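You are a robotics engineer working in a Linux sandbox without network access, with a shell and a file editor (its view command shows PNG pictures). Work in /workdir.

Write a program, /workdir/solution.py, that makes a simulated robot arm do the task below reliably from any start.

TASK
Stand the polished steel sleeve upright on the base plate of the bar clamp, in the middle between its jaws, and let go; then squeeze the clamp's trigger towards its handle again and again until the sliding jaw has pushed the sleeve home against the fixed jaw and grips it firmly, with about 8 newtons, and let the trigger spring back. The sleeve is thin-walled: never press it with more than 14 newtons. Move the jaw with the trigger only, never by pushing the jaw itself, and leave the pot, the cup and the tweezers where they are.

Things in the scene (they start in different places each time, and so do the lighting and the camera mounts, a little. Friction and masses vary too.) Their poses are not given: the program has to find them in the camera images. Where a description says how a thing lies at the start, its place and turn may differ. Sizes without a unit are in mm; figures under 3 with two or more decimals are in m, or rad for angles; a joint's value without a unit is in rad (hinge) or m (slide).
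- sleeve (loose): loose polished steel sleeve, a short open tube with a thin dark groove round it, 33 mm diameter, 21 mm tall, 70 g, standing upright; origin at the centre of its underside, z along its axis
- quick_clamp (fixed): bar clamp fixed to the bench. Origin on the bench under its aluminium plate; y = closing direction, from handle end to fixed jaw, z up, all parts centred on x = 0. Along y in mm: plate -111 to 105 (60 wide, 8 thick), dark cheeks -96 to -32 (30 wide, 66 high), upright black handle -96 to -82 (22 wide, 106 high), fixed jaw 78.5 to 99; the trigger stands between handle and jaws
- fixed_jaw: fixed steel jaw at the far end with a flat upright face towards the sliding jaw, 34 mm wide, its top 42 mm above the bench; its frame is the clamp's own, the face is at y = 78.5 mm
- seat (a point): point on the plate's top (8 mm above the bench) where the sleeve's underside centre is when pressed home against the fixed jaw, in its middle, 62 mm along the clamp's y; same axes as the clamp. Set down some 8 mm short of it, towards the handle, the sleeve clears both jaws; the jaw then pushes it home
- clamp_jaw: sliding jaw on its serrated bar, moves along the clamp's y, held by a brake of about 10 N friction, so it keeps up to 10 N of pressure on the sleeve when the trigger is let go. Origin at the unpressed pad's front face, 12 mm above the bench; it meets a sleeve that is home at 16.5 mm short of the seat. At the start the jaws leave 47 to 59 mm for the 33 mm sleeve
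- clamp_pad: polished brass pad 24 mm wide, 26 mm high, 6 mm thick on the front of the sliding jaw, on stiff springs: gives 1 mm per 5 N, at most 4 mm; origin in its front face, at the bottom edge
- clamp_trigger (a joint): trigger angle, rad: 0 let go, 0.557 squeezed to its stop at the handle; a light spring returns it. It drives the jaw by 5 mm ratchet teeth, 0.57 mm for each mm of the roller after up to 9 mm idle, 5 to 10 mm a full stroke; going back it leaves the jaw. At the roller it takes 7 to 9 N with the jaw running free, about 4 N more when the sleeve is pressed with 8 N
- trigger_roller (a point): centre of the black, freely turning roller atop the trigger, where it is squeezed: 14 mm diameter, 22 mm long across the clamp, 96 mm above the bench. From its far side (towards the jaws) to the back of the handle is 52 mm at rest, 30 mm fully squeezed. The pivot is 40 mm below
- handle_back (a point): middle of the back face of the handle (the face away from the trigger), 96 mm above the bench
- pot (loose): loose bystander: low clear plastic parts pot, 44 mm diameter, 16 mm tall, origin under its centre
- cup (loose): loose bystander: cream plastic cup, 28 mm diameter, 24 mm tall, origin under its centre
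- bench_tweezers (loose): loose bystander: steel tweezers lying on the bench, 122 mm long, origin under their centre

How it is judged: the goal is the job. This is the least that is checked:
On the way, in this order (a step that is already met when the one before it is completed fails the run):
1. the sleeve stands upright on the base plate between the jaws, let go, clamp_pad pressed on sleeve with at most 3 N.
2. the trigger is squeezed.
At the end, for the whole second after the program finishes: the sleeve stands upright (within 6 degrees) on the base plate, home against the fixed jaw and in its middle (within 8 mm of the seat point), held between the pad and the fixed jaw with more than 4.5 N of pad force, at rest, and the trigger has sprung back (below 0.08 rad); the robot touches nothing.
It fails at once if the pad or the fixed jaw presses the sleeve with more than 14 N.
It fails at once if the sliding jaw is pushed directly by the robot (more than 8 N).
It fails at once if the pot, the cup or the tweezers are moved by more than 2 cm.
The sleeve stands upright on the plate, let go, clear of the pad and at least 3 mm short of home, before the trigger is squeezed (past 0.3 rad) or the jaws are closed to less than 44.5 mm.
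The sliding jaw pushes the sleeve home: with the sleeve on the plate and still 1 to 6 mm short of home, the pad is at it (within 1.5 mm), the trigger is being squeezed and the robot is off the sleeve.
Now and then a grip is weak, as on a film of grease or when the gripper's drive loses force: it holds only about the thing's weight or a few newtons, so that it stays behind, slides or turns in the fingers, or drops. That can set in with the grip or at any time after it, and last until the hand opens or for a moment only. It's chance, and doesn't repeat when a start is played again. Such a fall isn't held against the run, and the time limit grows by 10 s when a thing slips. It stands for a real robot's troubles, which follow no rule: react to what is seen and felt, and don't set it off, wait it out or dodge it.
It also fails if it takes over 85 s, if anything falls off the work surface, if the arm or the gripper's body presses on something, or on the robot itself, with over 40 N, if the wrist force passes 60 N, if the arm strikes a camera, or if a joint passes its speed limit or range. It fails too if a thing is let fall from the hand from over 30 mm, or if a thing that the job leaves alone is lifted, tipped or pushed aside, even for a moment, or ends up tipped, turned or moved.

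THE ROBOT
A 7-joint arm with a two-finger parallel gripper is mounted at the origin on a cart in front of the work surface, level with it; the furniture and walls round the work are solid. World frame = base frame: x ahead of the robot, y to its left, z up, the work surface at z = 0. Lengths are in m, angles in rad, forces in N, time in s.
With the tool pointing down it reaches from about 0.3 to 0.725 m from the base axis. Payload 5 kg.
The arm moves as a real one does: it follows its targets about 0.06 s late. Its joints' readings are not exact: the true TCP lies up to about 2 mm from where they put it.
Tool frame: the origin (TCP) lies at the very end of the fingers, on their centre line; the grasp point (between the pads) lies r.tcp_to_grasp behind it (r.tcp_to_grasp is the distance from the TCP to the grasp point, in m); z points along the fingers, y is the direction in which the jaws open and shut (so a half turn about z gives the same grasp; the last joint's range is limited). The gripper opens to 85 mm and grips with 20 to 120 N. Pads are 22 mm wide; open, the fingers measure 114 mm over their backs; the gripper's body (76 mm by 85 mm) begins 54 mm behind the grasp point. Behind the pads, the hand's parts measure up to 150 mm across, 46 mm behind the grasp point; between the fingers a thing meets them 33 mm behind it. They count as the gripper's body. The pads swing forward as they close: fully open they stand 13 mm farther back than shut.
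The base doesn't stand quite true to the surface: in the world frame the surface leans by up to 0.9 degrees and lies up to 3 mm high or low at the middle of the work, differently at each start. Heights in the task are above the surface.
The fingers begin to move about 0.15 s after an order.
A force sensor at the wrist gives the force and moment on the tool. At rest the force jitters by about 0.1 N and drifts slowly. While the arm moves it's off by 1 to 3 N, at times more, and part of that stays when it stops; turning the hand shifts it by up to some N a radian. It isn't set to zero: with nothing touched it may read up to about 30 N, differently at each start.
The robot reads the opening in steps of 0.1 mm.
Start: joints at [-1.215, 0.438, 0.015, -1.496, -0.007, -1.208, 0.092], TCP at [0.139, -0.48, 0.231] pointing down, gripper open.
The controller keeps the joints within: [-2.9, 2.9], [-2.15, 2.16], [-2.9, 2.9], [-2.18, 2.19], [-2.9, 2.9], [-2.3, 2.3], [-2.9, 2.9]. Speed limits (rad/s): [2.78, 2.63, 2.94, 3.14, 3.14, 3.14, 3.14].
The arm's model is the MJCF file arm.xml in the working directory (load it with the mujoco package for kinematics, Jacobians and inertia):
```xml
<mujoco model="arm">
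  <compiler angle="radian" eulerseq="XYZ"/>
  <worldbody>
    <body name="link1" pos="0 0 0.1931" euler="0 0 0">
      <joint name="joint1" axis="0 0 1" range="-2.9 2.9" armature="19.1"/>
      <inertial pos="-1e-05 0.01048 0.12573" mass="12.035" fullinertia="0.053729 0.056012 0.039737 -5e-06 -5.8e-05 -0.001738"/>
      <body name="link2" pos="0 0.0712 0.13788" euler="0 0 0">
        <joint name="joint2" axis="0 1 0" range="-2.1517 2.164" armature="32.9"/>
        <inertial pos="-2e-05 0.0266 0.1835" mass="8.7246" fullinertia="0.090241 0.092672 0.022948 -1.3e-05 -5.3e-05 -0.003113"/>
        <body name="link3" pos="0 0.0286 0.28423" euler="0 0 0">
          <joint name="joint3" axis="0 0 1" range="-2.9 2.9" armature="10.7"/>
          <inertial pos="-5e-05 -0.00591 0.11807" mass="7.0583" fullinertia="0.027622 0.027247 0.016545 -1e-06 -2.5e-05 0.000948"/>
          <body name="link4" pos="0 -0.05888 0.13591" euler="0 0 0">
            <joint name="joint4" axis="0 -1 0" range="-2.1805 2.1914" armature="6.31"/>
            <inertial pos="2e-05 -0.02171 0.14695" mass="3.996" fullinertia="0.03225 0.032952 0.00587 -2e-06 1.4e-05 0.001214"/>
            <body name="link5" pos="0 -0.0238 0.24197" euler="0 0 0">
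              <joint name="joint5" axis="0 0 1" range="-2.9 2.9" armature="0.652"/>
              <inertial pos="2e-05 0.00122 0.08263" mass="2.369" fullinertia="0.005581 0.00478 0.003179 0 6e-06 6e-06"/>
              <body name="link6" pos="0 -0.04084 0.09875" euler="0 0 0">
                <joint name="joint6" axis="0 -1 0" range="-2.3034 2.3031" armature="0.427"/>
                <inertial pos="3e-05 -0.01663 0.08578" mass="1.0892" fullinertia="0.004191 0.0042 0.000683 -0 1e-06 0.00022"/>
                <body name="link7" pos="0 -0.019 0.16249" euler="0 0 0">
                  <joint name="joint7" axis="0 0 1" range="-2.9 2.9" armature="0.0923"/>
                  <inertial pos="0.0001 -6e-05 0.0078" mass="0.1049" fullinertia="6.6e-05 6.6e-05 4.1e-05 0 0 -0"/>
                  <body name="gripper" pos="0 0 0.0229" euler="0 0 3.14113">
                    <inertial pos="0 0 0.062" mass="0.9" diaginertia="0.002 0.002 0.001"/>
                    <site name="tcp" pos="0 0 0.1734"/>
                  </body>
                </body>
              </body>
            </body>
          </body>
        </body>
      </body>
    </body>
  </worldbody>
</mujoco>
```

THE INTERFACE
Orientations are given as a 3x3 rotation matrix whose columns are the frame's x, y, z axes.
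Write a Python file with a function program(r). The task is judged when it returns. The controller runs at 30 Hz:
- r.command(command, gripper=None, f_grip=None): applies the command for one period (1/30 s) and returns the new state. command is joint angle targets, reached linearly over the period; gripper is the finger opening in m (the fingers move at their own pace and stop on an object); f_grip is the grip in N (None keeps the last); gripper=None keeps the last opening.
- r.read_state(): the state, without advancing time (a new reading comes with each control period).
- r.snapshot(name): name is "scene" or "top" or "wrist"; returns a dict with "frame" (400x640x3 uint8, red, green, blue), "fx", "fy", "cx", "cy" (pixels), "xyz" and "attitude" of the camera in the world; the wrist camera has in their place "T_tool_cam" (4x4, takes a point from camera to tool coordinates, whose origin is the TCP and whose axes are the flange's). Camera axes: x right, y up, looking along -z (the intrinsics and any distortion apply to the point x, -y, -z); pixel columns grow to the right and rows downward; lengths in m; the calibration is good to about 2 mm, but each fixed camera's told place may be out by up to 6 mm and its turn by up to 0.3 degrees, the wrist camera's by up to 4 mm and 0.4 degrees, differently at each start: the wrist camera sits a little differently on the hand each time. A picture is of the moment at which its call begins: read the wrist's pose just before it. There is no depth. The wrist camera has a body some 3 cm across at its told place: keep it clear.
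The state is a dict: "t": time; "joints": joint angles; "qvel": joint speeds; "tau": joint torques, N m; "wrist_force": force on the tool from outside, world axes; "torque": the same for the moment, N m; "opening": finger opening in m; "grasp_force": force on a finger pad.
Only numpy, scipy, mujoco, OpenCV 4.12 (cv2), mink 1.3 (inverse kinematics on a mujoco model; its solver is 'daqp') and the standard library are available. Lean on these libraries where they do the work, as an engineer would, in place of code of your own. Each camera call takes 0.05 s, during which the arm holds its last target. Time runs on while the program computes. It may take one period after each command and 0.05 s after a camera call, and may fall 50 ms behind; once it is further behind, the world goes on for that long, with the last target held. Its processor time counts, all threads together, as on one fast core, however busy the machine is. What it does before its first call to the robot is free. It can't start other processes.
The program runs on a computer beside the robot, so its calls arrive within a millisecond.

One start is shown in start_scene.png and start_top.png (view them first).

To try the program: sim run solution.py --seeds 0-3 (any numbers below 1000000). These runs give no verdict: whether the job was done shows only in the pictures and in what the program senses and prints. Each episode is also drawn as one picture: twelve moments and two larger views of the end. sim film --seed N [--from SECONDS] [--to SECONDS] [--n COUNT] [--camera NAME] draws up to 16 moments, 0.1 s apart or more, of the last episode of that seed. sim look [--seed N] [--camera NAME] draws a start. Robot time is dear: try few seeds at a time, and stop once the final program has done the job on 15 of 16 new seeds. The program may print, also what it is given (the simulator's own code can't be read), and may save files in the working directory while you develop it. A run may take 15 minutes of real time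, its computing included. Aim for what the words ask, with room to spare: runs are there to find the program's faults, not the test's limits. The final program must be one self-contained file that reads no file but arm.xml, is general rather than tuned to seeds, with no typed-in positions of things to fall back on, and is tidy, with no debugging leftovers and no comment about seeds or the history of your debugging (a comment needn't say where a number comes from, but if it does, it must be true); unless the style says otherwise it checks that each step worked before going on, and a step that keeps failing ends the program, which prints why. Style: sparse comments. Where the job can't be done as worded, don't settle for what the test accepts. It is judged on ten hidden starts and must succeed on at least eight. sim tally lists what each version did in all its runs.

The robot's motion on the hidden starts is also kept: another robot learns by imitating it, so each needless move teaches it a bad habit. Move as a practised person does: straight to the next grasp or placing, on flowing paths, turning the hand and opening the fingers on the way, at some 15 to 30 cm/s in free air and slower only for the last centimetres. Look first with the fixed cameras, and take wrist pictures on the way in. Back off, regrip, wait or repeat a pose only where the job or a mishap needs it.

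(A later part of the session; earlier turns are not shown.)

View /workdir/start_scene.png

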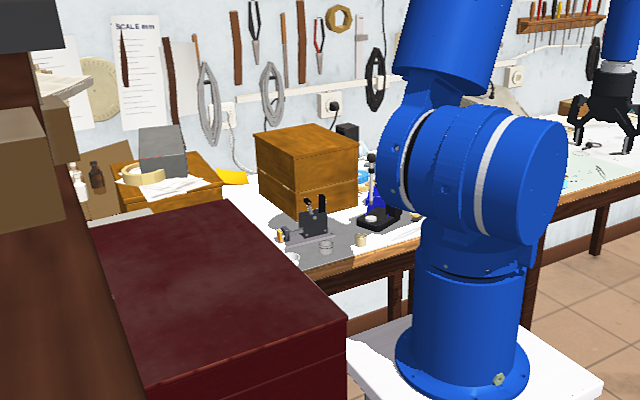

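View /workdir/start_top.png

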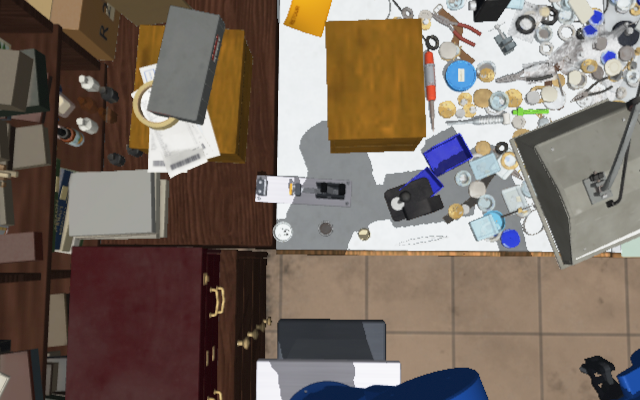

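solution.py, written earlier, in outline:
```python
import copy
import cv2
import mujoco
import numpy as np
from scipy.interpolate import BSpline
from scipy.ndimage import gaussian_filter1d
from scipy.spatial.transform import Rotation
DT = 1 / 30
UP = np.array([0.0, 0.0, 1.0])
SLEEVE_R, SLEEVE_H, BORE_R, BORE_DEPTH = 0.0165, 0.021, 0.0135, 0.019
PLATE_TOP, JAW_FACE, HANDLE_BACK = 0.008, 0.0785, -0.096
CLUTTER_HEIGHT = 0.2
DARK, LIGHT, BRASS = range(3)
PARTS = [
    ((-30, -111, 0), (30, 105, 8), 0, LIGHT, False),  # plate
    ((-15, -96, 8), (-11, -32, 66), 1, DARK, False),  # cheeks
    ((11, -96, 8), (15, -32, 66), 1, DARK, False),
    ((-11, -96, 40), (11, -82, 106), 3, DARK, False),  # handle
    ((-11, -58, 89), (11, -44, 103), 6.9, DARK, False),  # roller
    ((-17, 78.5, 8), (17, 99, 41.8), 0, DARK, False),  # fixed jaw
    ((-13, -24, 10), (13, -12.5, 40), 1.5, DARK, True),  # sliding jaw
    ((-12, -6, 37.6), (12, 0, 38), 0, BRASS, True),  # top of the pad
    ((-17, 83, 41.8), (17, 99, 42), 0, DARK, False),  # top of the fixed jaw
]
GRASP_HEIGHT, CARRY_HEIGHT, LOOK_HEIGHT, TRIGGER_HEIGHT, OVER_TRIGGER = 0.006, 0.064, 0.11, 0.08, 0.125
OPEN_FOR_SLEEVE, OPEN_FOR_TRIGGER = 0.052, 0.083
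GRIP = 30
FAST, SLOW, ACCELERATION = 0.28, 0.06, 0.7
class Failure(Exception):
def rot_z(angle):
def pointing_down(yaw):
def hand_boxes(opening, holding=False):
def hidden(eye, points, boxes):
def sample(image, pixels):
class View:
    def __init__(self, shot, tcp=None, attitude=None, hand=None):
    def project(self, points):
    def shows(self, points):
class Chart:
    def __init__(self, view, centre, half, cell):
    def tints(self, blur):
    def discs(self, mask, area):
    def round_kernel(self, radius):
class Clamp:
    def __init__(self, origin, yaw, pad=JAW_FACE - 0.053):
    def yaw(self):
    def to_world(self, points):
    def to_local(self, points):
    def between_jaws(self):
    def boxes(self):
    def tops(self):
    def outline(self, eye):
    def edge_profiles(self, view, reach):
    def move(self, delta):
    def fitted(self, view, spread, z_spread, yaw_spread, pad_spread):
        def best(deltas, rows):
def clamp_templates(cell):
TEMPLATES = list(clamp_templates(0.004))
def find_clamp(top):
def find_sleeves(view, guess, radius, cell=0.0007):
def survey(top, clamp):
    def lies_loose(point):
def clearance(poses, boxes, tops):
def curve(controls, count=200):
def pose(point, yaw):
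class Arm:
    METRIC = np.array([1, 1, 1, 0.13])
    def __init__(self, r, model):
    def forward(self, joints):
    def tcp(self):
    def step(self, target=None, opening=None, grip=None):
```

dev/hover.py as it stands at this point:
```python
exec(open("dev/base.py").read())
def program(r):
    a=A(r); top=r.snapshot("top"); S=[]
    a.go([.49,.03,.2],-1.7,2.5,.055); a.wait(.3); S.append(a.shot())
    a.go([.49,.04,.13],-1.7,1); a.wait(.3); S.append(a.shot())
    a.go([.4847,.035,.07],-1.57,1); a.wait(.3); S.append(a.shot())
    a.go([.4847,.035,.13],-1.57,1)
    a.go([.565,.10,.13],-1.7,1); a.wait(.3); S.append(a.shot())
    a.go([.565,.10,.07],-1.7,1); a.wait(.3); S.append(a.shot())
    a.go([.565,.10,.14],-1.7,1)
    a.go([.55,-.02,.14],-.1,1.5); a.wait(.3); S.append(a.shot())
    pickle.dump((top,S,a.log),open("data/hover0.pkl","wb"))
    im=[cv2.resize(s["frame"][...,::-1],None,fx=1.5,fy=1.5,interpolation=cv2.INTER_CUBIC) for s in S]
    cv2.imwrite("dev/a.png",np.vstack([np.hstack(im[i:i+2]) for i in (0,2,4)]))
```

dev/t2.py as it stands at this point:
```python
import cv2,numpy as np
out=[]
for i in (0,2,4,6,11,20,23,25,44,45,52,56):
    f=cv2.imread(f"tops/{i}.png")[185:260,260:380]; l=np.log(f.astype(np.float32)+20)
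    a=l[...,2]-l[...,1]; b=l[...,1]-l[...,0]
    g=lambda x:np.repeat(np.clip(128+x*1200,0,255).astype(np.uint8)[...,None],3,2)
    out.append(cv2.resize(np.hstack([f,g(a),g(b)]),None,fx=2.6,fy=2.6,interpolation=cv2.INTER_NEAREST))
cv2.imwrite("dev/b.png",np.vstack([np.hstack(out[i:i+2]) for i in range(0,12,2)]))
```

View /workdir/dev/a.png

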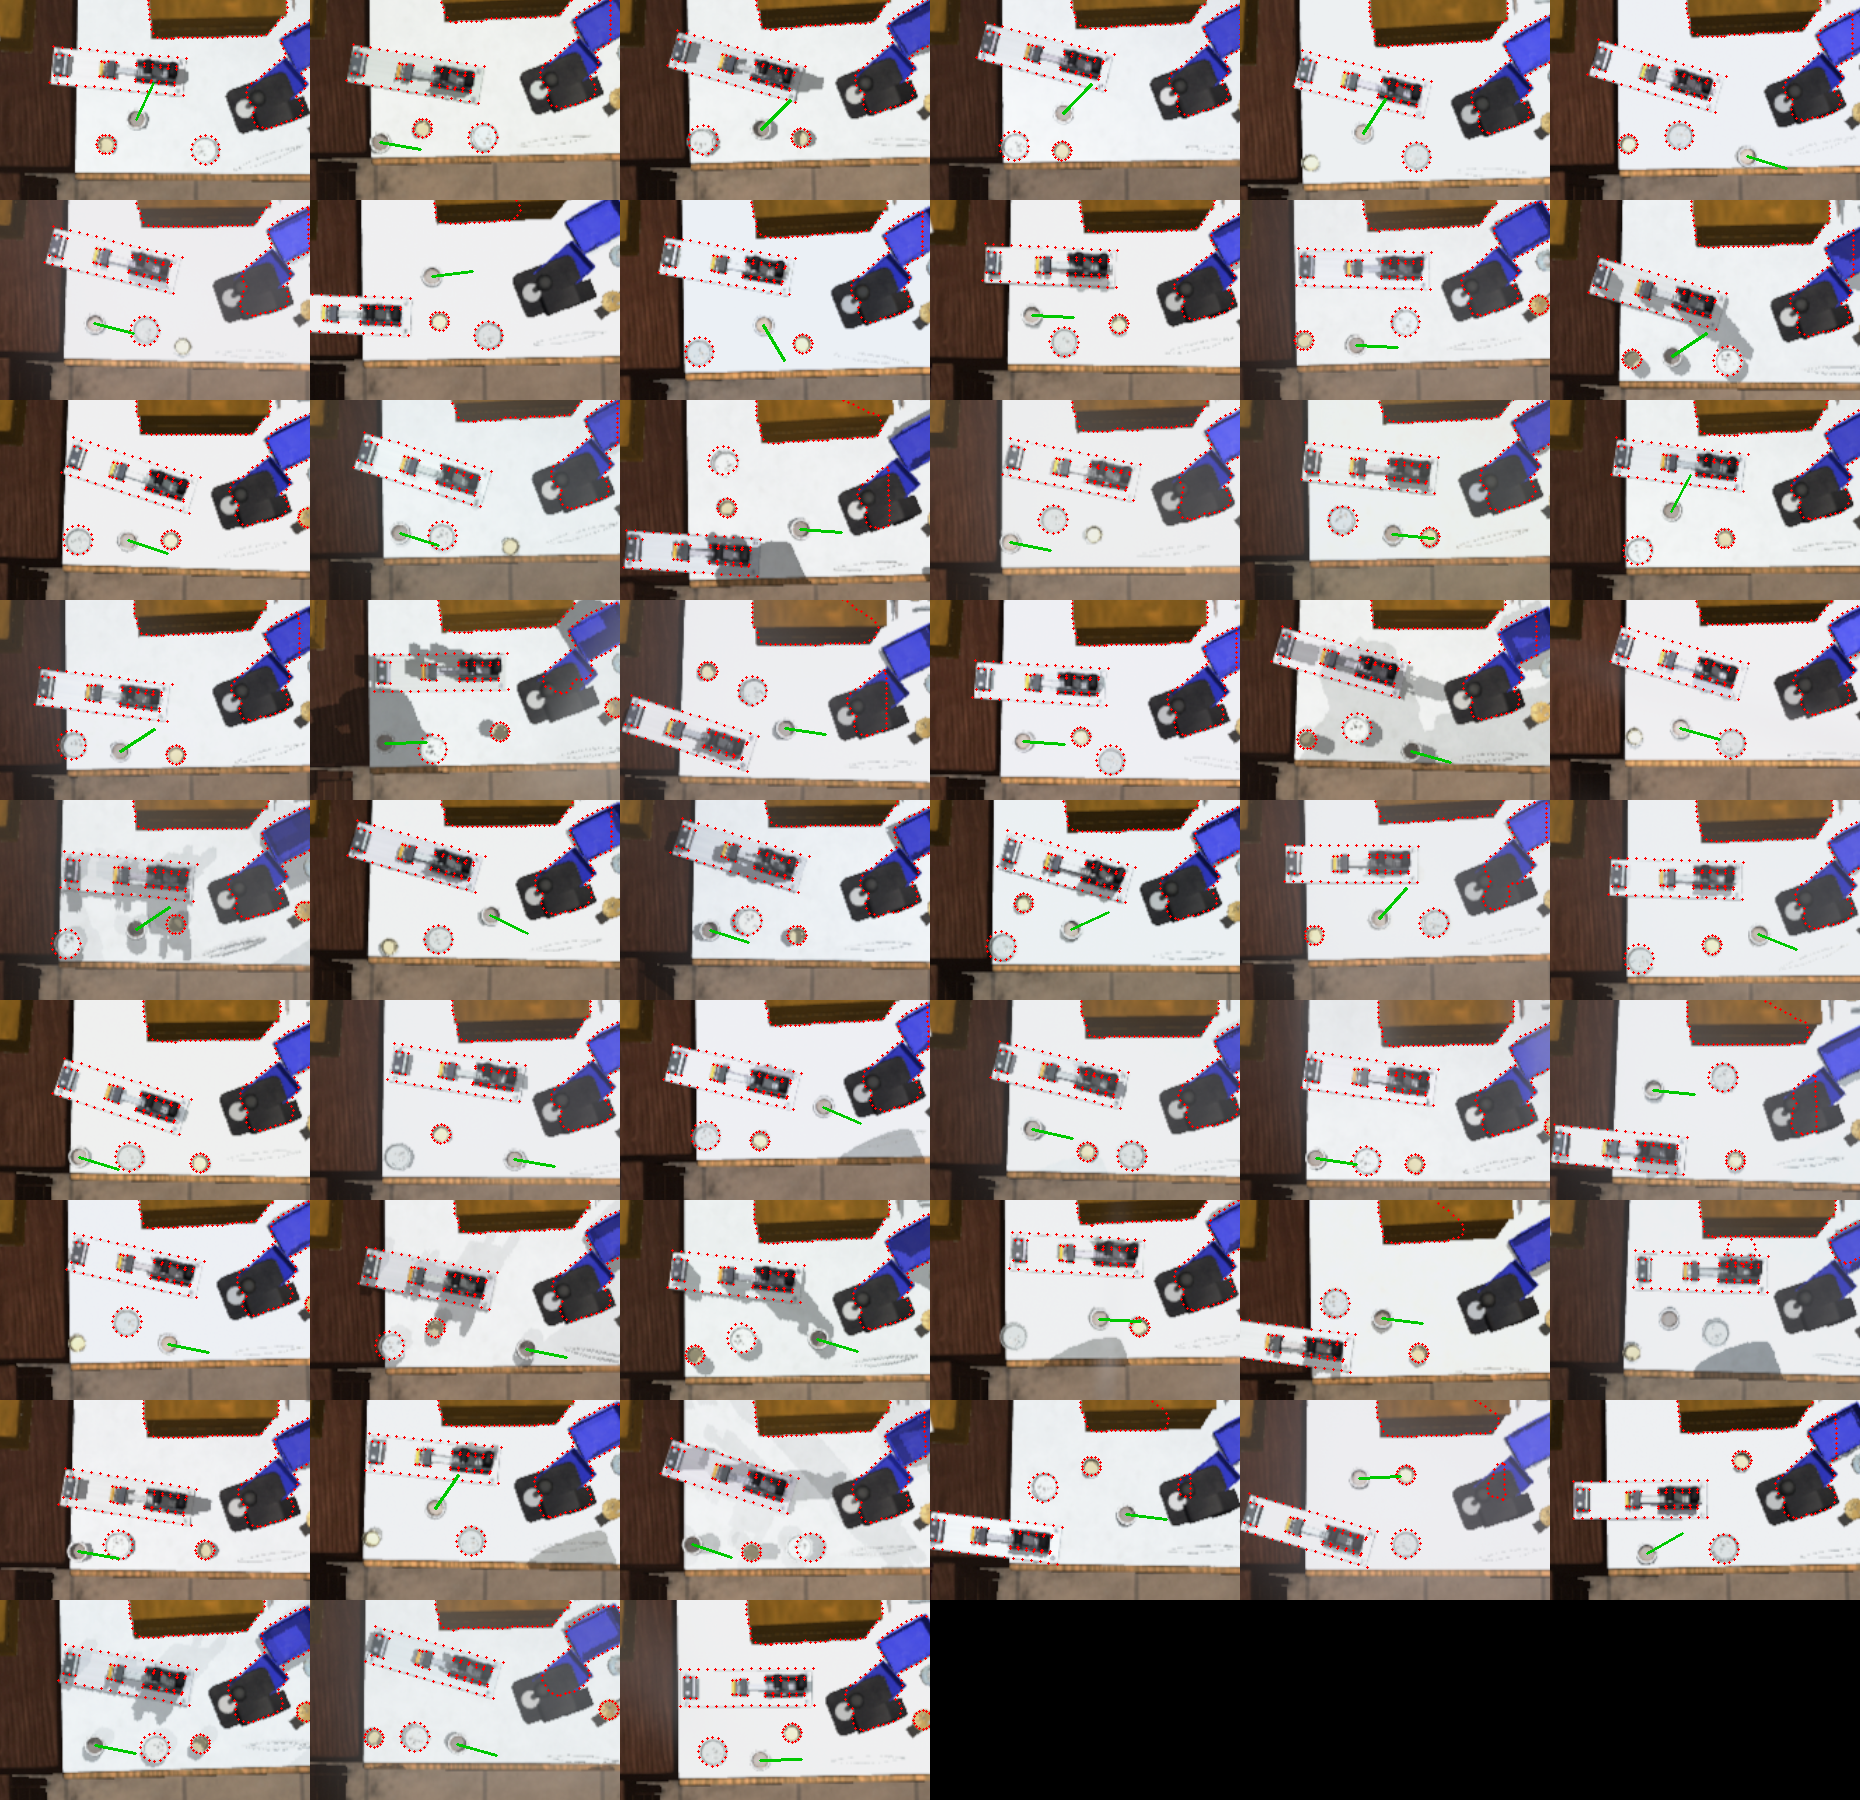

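```bash
cd /workdir; cat > dev/t2.py <<'E'
import sys,time,pickle; sys.path.insert(0,".")
from solution import *
top,S,log=pickle.load(open("data/hover0.pkl","rb"))
out=[]
for i in (16,26,28,29,32,33,35,47,49,57,4,6):
    d=dict(top); d["frame"]=np.ascontiguousarray(cv2.imread(f"tops/{i}.png")[...,::-1]); v=View(d)
    ch=Chart(v,[.5,0.03,.012],.28,.0015); red,yellow=ch.tints(.0012)
    floor = (red + yellow > 0.04) & (red > 0.018) & (red < 0.13) & (yellow < 0.1) & (yellow < 1.5 * red + 0.01)
    g=lambda x:np.repeat(np.clip(64+x*1500,0,255).astype(np.uint8)[...,None],3,2)
    c=lambda a:a[105:205,90:250][::-1,::-1]
    out.append(cv2.resize(np.hstack([c((np.exp(ch.log)-20).astype(np.uint8)[...,::-1]),c(g(red)),c(g(yellow)),c(g(floor*1.))]),None,fx=1.5,fy=1.5,interpolation=cv2.INTER_NEAREST))
    m=cv2.blur(red,(7,7)); y=cv2.blur(yellow,(7,7))
    print(i,[(p.round(3),round(e,2)) for p,e in ch.discs(floor,np.pi*.013**2)])
cv2.imwrite("dev/b.png",np.vstack([np.hstack(out[i:i+2]) for i in range(0,12,2)]))
E
python dev/t2.py
```

View /workdir/dev/b.png

```text
16 [(array([0.457, 0.033, 0.012]), np.float64(0.05))]
26 []
28 []
29 [(array([0.42 , 0.114, 0.012]), np.float64(0.1))]
32 []
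33 []
35 [(array([0.468, 0.02 , 0.012]), np.float64(0.2))]
47 []
49 []
57 []
4 [(array([0.464, 0.044, 0.012]), np.float64(0.07))]
6 [(array([0.479, 0.091, 0.012]), np.float64(0.81))]
```

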